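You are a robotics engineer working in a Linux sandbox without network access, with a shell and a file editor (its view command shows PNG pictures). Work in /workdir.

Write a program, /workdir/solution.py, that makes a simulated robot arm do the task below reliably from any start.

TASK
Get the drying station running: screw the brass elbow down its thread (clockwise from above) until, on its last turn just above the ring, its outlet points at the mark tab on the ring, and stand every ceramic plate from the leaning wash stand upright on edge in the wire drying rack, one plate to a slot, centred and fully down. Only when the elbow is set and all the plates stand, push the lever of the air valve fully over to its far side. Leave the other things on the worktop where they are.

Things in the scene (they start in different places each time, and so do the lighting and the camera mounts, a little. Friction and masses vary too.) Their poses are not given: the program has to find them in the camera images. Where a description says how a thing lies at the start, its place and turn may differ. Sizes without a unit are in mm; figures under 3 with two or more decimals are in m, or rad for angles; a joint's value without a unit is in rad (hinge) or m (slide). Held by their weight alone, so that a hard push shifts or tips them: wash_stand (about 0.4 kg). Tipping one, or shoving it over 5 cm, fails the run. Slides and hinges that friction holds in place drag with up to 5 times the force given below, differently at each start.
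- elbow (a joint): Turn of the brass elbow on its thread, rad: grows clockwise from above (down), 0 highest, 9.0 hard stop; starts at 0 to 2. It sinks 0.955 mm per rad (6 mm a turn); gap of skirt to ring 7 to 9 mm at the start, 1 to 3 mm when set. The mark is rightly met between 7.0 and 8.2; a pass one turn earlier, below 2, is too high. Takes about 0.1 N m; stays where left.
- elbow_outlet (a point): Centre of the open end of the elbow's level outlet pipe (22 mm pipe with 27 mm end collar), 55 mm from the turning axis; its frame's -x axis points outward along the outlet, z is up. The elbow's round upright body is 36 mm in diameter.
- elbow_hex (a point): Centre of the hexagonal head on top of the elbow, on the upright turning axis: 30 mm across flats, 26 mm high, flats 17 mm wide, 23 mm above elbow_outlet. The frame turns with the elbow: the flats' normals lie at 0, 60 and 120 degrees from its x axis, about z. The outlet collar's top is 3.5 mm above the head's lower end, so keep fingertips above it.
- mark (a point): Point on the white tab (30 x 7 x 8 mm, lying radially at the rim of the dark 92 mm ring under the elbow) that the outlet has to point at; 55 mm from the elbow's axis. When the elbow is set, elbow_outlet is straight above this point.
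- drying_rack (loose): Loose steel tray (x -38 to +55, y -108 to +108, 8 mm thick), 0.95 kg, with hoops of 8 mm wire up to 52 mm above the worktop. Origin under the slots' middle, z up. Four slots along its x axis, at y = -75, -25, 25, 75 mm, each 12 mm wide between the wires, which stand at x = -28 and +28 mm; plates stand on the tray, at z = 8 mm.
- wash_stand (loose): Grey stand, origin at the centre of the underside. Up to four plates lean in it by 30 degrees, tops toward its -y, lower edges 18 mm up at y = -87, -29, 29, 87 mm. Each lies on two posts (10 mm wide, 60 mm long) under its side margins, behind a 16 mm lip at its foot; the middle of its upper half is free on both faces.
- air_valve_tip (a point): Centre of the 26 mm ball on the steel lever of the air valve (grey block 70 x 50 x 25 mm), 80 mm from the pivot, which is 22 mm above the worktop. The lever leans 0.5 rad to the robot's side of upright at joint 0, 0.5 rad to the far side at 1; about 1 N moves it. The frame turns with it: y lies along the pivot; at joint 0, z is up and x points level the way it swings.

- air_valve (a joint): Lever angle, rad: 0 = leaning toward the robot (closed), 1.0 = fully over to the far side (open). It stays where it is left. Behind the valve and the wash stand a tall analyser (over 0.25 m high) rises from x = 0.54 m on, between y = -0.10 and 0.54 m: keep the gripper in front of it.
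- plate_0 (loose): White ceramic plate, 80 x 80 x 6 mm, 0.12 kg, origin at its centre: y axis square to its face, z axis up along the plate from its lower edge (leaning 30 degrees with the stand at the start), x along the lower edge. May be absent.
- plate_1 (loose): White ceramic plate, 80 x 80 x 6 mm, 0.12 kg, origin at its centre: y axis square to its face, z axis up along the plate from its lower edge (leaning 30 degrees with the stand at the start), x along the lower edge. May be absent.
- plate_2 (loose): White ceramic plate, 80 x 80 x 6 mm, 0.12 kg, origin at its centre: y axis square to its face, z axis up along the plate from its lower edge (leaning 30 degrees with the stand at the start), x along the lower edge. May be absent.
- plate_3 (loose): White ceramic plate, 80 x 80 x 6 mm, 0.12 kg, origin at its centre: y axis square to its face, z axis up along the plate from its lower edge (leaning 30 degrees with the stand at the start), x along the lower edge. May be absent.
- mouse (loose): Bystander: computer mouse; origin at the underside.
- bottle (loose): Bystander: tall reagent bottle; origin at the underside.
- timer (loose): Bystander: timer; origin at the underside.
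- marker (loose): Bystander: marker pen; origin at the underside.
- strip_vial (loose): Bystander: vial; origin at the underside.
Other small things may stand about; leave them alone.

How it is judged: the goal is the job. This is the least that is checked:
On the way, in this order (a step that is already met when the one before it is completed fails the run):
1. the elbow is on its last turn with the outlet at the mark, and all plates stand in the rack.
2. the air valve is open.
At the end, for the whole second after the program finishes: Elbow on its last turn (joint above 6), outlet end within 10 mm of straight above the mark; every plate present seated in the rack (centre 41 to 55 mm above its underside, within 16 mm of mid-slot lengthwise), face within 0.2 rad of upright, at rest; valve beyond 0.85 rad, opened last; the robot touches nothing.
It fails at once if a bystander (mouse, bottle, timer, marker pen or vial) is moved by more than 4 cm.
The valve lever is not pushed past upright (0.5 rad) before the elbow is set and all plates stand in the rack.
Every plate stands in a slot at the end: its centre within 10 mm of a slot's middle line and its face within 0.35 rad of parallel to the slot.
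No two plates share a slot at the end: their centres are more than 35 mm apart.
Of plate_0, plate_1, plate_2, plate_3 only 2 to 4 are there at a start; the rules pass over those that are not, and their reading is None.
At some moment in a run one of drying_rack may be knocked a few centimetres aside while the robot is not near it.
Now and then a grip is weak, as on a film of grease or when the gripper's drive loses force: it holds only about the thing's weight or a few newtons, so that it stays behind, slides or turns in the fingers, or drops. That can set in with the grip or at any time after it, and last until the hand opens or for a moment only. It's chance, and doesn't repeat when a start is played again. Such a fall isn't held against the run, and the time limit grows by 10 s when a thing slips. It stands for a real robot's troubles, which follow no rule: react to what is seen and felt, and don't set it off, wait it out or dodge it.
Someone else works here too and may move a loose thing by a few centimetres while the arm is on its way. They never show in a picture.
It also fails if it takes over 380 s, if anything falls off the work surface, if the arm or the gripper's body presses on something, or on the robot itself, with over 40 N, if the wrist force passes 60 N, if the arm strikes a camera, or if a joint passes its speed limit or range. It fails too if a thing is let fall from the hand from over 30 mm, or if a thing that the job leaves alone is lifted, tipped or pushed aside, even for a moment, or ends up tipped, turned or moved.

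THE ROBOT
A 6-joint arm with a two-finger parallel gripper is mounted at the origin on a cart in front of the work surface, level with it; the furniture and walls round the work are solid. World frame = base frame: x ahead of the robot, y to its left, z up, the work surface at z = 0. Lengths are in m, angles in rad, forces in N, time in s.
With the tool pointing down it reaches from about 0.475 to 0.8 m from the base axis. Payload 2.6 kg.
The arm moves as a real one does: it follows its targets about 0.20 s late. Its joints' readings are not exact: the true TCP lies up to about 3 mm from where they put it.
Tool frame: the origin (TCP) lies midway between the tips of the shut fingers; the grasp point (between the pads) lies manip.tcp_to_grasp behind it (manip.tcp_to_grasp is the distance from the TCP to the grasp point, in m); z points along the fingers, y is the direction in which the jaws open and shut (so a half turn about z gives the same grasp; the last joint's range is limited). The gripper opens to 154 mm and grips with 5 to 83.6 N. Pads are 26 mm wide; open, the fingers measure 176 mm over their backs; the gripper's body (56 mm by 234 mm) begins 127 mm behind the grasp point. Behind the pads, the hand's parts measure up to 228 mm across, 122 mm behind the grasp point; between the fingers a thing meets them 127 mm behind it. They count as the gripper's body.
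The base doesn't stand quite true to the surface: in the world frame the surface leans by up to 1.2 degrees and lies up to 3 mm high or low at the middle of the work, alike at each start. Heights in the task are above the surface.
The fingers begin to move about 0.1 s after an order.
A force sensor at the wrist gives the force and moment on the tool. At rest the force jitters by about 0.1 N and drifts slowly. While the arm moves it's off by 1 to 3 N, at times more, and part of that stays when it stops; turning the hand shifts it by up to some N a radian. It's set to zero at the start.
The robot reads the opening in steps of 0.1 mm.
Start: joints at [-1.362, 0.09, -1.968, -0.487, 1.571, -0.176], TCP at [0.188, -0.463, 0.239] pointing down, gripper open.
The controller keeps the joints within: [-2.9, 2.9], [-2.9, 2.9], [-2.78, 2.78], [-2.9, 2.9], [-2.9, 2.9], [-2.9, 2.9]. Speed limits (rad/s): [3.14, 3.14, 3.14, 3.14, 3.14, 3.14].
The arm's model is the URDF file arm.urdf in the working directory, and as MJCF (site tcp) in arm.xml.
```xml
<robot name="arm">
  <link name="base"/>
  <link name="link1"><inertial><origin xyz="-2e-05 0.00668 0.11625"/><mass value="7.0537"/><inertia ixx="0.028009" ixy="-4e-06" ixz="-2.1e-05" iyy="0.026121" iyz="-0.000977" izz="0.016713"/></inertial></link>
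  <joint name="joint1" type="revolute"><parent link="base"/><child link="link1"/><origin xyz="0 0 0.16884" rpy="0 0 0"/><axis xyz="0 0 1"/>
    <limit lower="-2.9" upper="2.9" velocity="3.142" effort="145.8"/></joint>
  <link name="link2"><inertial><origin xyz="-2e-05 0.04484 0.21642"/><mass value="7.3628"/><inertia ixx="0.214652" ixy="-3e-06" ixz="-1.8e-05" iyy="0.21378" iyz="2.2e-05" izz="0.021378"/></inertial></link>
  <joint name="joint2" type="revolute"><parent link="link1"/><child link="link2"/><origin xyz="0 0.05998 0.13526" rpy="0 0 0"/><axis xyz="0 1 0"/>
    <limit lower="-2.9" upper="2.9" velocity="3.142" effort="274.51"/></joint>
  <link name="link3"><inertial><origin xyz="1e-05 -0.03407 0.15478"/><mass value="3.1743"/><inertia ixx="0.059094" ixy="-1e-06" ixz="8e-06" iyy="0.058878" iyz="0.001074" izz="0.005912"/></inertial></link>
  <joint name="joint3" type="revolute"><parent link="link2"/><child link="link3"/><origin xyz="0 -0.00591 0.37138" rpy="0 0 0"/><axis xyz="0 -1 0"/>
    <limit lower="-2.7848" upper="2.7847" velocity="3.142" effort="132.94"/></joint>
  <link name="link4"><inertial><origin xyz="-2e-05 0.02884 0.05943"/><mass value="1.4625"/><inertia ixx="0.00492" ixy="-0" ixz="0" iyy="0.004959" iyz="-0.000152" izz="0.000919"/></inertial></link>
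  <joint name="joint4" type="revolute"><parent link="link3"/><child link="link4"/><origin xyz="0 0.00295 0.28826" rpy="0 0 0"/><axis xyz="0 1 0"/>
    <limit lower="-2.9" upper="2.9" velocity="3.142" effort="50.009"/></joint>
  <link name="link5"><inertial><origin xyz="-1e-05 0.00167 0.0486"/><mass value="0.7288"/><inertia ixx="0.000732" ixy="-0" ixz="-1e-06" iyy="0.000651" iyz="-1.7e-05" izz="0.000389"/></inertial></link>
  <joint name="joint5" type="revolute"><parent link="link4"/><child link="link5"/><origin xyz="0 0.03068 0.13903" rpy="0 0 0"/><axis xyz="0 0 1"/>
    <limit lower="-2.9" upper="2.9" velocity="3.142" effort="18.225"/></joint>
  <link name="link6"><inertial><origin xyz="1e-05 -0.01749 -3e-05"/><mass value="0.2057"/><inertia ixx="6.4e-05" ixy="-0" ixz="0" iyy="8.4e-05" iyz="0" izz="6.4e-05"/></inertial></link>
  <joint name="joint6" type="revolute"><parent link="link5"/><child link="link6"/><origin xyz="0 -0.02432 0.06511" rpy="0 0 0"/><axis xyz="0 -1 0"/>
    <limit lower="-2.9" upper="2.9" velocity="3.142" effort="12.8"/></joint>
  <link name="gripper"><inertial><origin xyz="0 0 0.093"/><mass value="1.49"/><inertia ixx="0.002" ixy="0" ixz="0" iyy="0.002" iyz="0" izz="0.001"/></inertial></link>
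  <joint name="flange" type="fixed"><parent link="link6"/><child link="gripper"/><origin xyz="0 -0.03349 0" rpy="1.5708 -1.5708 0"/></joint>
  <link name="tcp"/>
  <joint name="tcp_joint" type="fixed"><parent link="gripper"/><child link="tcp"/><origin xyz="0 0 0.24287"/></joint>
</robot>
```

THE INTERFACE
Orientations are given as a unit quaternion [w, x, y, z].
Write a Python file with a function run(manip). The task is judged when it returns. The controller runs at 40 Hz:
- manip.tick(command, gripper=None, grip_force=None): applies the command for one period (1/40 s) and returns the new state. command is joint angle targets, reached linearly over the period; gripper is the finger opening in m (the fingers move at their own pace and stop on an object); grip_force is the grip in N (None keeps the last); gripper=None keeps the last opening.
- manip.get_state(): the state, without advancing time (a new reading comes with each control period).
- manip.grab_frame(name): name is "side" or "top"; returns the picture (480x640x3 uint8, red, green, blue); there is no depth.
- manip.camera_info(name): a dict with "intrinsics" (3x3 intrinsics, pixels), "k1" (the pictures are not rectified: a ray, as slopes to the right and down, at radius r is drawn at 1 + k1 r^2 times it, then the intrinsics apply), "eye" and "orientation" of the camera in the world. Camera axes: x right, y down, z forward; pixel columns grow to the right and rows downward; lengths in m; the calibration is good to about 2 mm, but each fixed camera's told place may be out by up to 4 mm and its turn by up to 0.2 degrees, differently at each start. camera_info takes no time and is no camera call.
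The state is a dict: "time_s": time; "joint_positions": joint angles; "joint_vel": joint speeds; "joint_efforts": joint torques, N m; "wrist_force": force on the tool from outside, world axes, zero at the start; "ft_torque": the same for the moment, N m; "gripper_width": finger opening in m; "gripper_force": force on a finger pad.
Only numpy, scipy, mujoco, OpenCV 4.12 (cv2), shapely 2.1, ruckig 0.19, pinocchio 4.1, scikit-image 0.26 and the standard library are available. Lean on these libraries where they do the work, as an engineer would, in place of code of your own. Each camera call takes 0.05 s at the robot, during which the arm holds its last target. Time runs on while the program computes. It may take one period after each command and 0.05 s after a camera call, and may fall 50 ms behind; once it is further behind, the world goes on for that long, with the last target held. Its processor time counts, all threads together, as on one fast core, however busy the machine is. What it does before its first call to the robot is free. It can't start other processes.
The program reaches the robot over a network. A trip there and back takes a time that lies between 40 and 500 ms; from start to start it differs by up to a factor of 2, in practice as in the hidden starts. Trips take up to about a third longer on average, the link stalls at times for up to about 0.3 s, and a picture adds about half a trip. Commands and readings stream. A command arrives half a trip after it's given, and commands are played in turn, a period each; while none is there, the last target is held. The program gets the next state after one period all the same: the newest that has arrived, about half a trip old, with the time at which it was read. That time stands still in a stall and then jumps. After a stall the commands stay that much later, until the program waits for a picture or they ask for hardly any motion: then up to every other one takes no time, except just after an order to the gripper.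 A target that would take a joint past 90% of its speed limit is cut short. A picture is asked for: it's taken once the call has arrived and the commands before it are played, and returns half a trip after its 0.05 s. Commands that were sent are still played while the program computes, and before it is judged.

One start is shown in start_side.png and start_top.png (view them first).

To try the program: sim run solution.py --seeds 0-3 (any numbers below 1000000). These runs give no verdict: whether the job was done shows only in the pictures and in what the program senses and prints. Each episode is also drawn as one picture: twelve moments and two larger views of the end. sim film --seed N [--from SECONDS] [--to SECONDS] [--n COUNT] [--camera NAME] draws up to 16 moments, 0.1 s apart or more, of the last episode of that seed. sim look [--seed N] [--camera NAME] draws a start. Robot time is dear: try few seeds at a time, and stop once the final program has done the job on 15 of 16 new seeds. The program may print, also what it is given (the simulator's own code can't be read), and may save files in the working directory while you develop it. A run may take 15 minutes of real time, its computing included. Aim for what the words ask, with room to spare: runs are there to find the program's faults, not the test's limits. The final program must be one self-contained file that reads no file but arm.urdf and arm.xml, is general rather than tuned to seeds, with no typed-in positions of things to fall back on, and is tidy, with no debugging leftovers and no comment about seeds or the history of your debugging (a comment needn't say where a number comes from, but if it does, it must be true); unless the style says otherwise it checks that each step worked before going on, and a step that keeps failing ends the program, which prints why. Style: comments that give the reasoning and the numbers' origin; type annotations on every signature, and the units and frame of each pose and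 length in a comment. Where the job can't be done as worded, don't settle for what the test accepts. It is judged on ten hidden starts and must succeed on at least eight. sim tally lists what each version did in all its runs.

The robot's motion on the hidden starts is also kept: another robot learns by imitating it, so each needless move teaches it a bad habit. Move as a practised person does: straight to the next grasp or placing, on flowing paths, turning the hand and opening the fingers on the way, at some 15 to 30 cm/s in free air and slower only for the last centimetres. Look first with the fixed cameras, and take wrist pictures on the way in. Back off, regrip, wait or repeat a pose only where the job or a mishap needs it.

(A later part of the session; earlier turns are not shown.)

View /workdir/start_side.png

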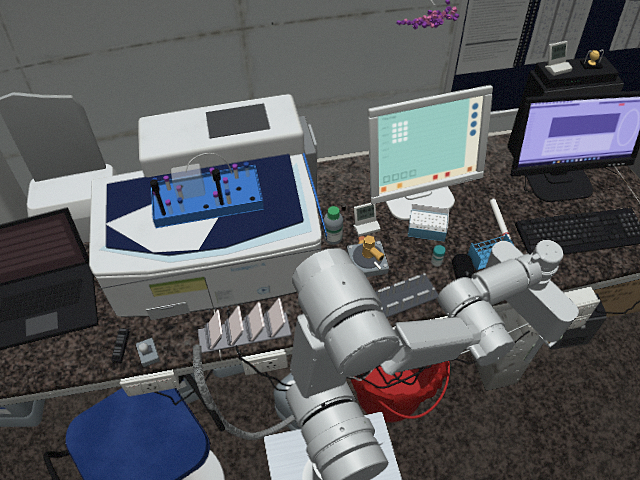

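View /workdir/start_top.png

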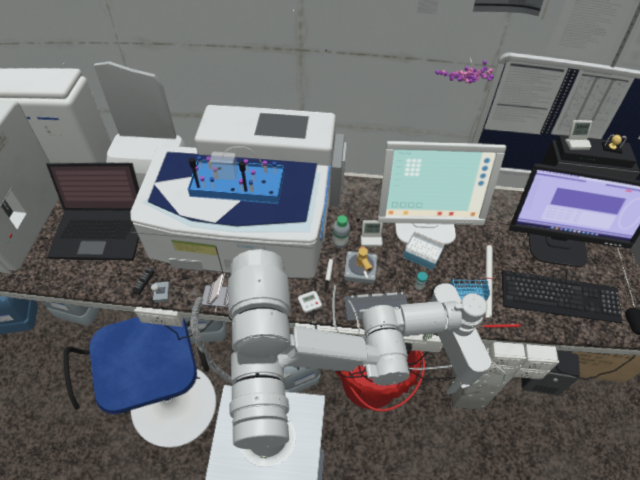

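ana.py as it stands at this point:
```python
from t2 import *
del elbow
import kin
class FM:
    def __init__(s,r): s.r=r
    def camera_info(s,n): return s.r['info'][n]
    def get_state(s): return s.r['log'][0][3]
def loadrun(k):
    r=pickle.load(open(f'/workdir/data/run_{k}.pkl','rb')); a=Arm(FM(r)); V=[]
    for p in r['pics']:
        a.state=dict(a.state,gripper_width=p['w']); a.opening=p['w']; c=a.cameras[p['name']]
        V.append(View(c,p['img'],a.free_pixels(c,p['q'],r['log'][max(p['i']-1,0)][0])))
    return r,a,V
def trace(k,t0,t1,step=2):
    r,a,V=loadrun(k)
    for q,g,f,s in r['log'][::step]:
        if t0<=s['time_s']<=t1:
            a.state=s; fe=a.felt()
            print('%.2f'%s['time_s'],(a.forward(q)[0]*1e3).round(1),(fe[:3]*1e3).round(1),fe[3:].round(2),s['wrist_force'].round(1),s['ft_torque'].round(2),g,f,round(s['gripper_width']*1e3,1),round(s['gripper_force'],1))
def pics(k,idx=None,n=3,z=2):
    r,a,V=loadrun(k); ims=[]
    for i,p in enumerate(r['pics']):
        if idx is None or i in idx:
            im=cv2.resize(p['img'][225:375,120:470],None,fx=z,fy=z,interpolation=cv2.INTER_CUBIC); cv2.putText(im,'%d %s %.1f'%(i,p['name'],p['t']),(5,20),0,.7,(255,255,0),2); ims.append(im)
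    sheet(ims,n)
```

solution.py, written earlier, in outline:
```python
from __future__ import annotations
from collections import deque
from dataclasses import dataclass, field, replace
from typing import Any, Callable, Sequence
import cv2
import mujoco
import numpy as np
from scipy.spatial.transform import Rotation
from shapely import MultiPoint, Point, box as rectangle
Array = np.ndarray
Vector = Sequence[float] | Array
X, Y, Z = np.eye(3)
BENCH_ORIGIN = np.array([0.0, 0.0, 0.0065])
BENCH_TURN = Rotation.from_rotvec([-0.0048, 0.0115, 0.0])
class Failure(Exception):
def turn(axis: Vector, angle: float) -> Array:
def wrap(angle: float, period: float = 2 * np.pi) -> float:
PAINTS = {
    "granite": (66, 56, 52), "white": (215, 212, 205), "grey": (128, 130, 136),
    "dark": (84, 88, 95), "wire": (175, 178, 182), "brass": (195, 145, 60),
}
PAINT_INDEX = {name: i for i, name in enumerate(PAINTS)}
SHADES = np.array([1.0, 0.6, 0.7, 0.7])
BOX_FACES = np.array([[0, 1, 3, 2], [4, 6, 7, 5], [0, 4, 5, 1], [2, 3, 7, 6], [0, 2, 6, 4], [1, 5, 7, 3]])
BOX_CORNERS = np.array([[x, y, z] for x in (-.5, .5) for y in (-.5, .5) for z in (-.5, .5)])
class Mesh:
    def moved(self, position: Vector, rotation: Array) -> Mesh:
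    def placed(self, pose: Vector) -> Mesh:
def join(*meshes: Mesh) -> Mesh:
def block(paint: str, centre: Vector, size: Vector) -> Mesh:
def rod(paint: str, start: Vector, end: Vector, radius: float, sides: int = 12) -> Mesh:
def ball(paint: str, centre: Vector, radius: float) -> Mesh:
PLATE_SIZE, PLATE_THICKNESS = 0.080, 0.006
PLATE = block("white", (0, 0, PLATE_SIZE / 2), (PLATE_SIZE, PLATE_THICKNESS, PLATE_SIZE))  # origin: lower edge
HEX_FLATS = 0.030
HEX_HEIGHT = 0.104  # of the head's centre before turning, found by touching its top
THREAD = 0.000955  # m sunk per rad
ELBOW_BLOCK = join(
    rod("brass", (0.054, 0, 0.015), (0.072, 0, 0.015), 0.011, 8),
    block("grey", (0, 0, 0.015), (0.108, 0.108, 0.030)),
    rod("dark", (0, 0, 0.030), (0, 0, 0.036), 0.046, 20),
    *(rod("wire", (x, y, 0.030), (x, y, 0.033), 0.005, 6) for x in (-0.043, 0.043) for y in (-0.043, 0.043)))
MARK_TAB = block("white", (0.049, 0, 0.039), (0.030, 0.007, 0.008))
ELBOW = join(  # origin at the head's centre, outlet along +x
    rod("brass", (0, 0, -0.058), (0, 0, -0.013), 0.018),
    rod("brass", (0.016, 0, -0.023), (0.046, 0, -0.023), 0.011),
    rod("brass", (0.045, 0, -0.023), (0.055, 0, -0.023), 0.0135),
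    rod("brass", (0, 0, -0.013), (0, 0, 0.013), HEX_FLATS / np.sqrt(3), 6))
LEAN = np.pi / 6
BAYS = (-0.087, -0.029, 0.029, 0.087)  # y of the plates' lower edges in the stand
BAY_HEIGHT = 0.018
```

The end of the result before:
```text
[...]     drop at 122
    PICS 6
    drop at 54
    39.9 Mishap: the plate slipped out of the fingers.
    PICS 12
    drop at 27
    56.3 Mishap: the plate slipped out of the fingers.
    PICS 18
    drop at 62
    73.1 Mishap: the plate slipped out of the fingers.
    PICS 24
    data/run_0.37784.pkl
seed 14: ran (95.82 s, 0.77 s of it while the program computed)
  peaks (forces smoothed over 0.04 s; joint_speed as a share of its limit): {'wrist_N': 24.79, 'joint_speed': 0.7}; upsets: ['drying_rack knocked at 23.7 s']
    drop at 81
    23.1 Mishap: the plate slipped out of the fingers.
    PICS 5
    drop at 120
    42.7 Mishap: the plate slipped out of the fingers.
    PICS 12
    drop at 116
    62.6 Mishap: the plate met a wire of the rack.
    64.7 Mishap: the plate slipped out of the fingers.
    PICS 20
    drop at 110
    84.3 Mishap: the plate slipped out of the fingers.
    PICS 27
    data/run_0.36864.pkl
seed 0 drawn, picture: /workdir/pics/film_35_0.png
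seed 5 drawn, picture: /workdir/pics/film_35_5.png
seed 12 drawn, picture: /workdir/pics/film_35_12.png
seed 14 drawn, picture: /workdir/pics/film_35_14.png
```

```bash
cd /workdir; mkdir -p drops; for k in 0.40180 0.37114 0.37784 0.36864; do cp data/run_$k.pkl data/run_d$k.pkl; done; python -c "
from ana import *
ims=[]
for k,idx in (('0.40180',(5,12,18,25)),('0.37114',(4,10,16,23)),('0.37784',(6,12,18,24)),('0.36864',(5,12,20,27))):
  r,a,V=loadrun('d'+k)
  for i in idx: ims.append(np.hstack([cv2.resize(V[i+3].image[275:365,185:335],None,fx=2.5,fy=2.5,interpolation=cv2.INTER_CUBIC),cv2.resize(V[i+1].image[255:345,270:460],None,fx=2.5,fy=2.5,interpolation=cv2.INTER_CUBIC)]))
sheet(ims,2)"
```

View /tmp/a.png

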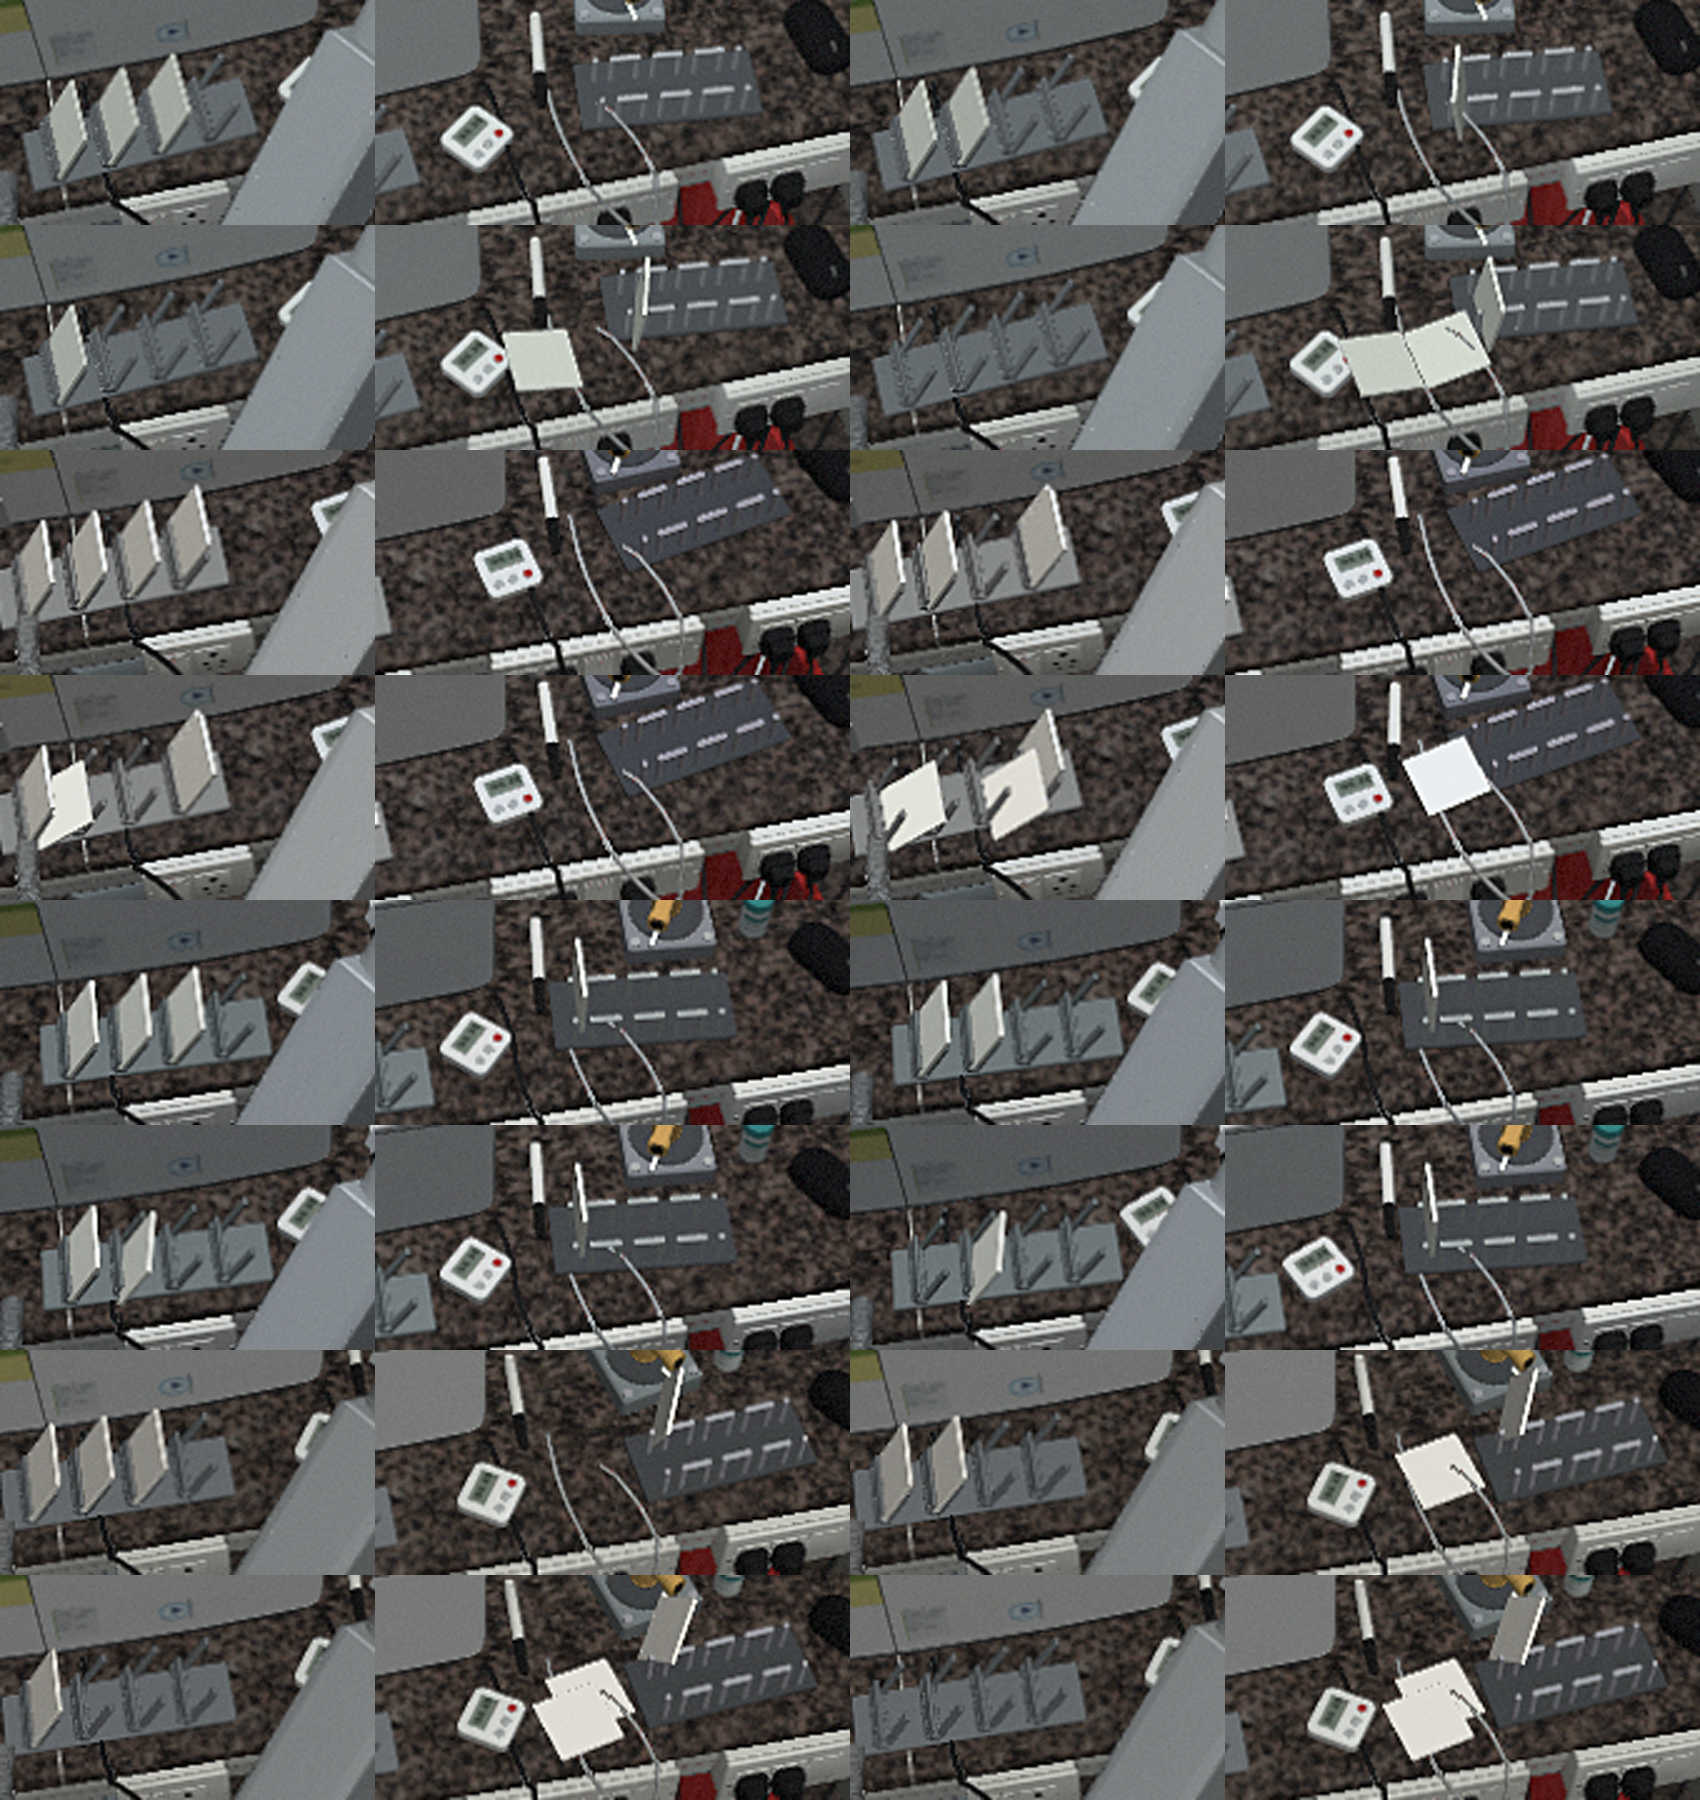

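```bash
cd /workdir; python -c "
from ana import *
import glob
np.set_printoptions(precision=1)
for k in ('0.37415','0.39809'):
  r,a,V=loadrun(k); L=r['log']
  for p in [p for p in r['pics'] if p['name']=='top'][1:4:2]:
    i=p['i']; p0,R=a.forward(L[i][0])
    for q,g,f,s in L[i+6:i+66:4]: print(((a.forward(q)[0]-p0)@R*1e3),((a.forward(s['joint_positions'])[0]-p0)@R*1e3),(s['wrist_force']-L[i-4][3]['wrist_force'])@R)
    print()
for k in sorted(glob.glob('data/run_0*.pkl')):
  L=pickle.load(open(k,'rb'))['log']; ev=[round(s['time_s'],1) for i,(q,g,f,s) in enumerate(L) if i>25 and all(l[1]==0 and l[2]==f for l in L[i-25:i+1]) and s['gripper_width']>.004 and s['gripper_force']<.7*f and abs(s['gripper_width']-L[i-3][3]['gripper_width'])<3e-4]
  print(k,ev[:1],ev[-1:],len(ev))
"
cat > probe.py <<'E'
import sys; sys.path.insert(0,'/workdir'); sys.dont_write_bytecode=True
from solution import *
def run(m):
    a=Arm(m); a.opening=0.; out=[]
    for x,y in [(.43,-.47),(.45,-.155),(.52,.02),(.52,.34)]:
        a.move(Leg(shifted(a.pose,Z*(.16-a.pose[2]))),Leg(hand((x,y,.16),0)),Leg(hand((x,y,.03),0),.15),Leg(hand((x,y,.005),0),.03)); a.hold(.5)
        a.move(Leg(hand((x,y,-.006),0),.003),bump=a.pushed(Z,3.5)); out.append(round(a.pose[2]*1e3,1))
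    print(out)
E
sim run probe.py --seeds 2,4,15 | grep -v drawn
```

```text
[0. 0. 0.] [-0.  0. -0.] [-0.7  1.8  0.7]
[-0.  -0.  -0.2] [-0.1 -0.1  0. ] [-0.8  0.7  0.8]
[-0.  -0.  -1.2] [ 0.1  0.3 -0.2] [-0.5  1.8 -0.1]
[-0.  -0.  -3.5] [-0.   0.1 -0. ] [-0.6  0.7  0.9]
[-0.  -0.  -8.5] [ 0.  -0.  -0.1] [-0.9  0.8  0.5]
[ -0.  -0. -19.] [ 0.1  0.1 -0.1] [-0.7  1.1  0.8]
[ -0.   -0.  -36.2] [-1.6  0.   0.1] [-0.8  2.4  0.9]
[  0.    0.1 -57.8] [-5.2 -1.8 -3. ] [-1.1  2.6  1.7]
[  0.4   2.  -79.6] [ -5.9  -2.2 -11.8] [-0.7  3.6  2.4]
[  1.9   9.8 -99.5] [ -5.   -3.8 -25.2] [ 0.1 -0.5  1.8]
[   4.9   25.4 -116.7] [ -3.9  -3.8 -45.8] [-2.   1.8  0.8]
[   8.9   45.9 -132.2] [ -2.6  -2.  -64.9] [-1.8  1.6 -1. ]
[  13.1   67.5 -147.4] [ -0.6   4.2 -85. ] [-1.6  0.5  0.7]
[  17.3   89.1 -162.5] [   2.3   17.9 -104.4] [-0.5  2.1 -1. ]
[  21.5  110.7 -177.7] [   4.7   30.8 -116.4] [ 0.   1.7 -0.3]

[0. 0. 0.] [-0.2  0.2  0.1] [0.1 2.  2.6]
[0. 0. 0.] [-0.   0.2 -0.1] [-0.3 -0.2  0.5]
[-0.  -0.  -0.5] [-0.2 -0.1  0.1] [0.2 0.1 1.1]
[-0.  -0.  -2.2] [-0.2 -0.1  0.1] [-0.3  0.4  1.3]
[-0.  -0.  -5.5] [-0.1  0.1  0. ] [0.  0.7 1.1]
[ -0.   -0.  -12.9] [-0.2  0.1  0. ] [0.2 0.7 1.4]
[ -0.   -0.  -26.8] [-0.2 -0.1  0. ] [0.1 0.4 1.4]
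[ -0.   -0.  -46.7] [-2.  -0.6 -0.9] [-0.4  0.6  1.8]
[  0.1   0.6 -68.9] [-4.8 -1.8 -7. ] [0.  1.8 2.8]
[  0.6   5.1 -89.8] [ -6.3  -1.7 -13.3] [0.  2.7 3.4]
[   1.9   17.4 -108.2] [ -5.5  -2.7 -34.7] [-0.6  0.7  1.9]
[   4.1   36.7 -124.1] [ -4.6  -3.1 -51.4] [0.3 0.9 0.8]
[   6.6   58.9 -139.1] [ -3.1   0.4 -73.9] [-0.6 -0.2  1.7]
[   9.1   81.3 -154. ] [ -1.4  10.5 -94.6] [-1.5 -2.4  0.2]
[  11.6  103.7 -168.9] [   0.1   23.3 -108.6] [-0.1 -2.1  1.1]

[0. 0. 0.] [ 0.2  0.3 -0.4] [-0.9 -0.5 -1.5]
[-0.  -0.  -0.2] [ 0.2  0.3 -0.4] [-1.  -0.7 -1.6]
[-0.  -0.  -1.2] [ 0.3  0.3 -0.4] [-1.2 -0.5 -2.8]
[-0.  -0.  -3.5] [ 0.3  0.3 -0.4] [-1.7 -0.6 -3.5]
[-0.  -0.  -8.5] [ 0.3  0.3 -0.4] [-1.6 -0.1 -3.9]
[ -0.  -0. -19.] [ 0.3  0.3 -0.3] [-1.8 -0.1 -3.8]
[ -0.   -0.  -36.2] [ 0.3  0.3 -0.3] [-1.6 -0.3 -3.8]
[  0.    0.  -57.8] [-0.2  0.  -0.2] [ 1.5  0.4 -3.3]
[  0.5   1.1 -79.2] [-5.7 -1.9 -0.2] [-0.8  2.   3.3]
[  2.5   5.6 -97.6] [-5.9 -3.5 -4.8] [-1.1  1.1  2.5]
[   6.5   14.4 -111.8] [ -4.6  -5.  -20.1] [-1.1 -0.5  2.8]
[  11.8   26.1 -123.3] [ -3.8  -4.8 -38. ] [-0.7 -0.4  3.1]
[  17.4   38.4 -134.3] [ -2.6  -4.3 -55. ] [-0.  -0.2  2.1]
[  22.9   50.7 -145.3] [ -0.4  -0.9 -77.9] [ 0.5 -0.9  0.5]
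[  28.5   63.  -156.3] [  1.7   3.5 -90.5] [ 0.4 -0.6  1.4]

[0. 0. 0.] [ 0.2  0.2 -0.3] [ 0.2  1.4 -0.1]
[0. 0. 0.] [ 0.2  0.3 -0.3] [ 0.3  1.3 -1.4]
[-0.  -0.  -0.2] [ 0.2  0.3 -0.3] [-0.4  1.3 -2.5]
[-0.  -0.  -1.2] [ 0.2  0.3 -0.3] [-0.5  1.2 -2.9]
[-0.  -0.  -3.5] [ 0.2  0.3 -0.3] [-0.8  1.  -3.6]
[-0.  -0.  -8.5] [ 0.2  0.2 -0.2] [ 0.5  1.8 -1.3]
[ -0.  -0. -19.] [ 0.2  0.2 -0.2] [ 0.3  1.6 -1.5]
[ -0.   -0.  -36.2] [-0.2  0.1 -0.2] [ 2.   1.8 -1. ]
[  0.    0.1 -57.8] [-4.2 -1.  -0.5] [0.5 2.2 1. ]
[  0.6   1.9 -79.7] [-6.5 -2.5 -5.4] [0.9 1.8 2.1]
[  2.8   9.6 -99.6] [ -6.2  -2.9 -13.5] [0.3 2.  3.6]
[   7.2   24.9 -117. ] [ -5.1  -4.3 -32.1] [0.6 2.7 1.2]
[  13.1   45.1 -132.9] [ -4.1  -4.  -50.3] [0.3 0.2 1.7]
[  19.2   66.3 -148.4] [ -1.9   0.  -74.4] [ 1.3 -0.  -0.2]
[  25.4   87.5 -163.9] [  1.3   9.2 -93.5] [-0.2  1.6  1.4]

data/run_0.36864.pkl [] [] 0
data/run_0.37114.pkl [] [] 0
data/run_0.37415.pkl [] [] 0
data/run_0.37784.pkl [] [] 0
data/run_0.37956.pkl [] [] 0
data/run_0.38403.pkl [28.7] [30.5] 71
data/run_0.38704.pkl [] [] 0
data/run_0.39809.pkl [] [] 0
data/run_0.40180.pkl [] [] 0
seed 2: stopped at 14.13 s: the arm or the gripper's body pressed on something with over 40 N (gripper body/arm wrist3 on coag_analyzer_c0) (14.13 s)
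  peaks (forces smoothed over 0.04 s; joint_speed as a share of its limit): {'wrist_N': 42.96, 'joint_speed': 0.36}
seed 4: stopped at 15.40 s: the arm or the gripper's body pressed on something with over 40 N (gripper body/arm wrist3 on coag_analyzer_c0) (15.4 s)
  peaks (forces smoothed over 0.04 s; joint_speed as a share of its limit): {'wrist_N': 37.75, 'joint_speed': 0.35}
seed 15: stopped at 15.34 s: the arm or the gripper's body pressed on something with over 40 N (gripper body/arm wrist3 on coag_analyzer_c0) (15.34 s)
  peaks (forces smoothed over 0.04 s; joint_speed as a share of its limit): {'wrist_N': 37.54, 'joint_speed': 0.35}
3 run
```

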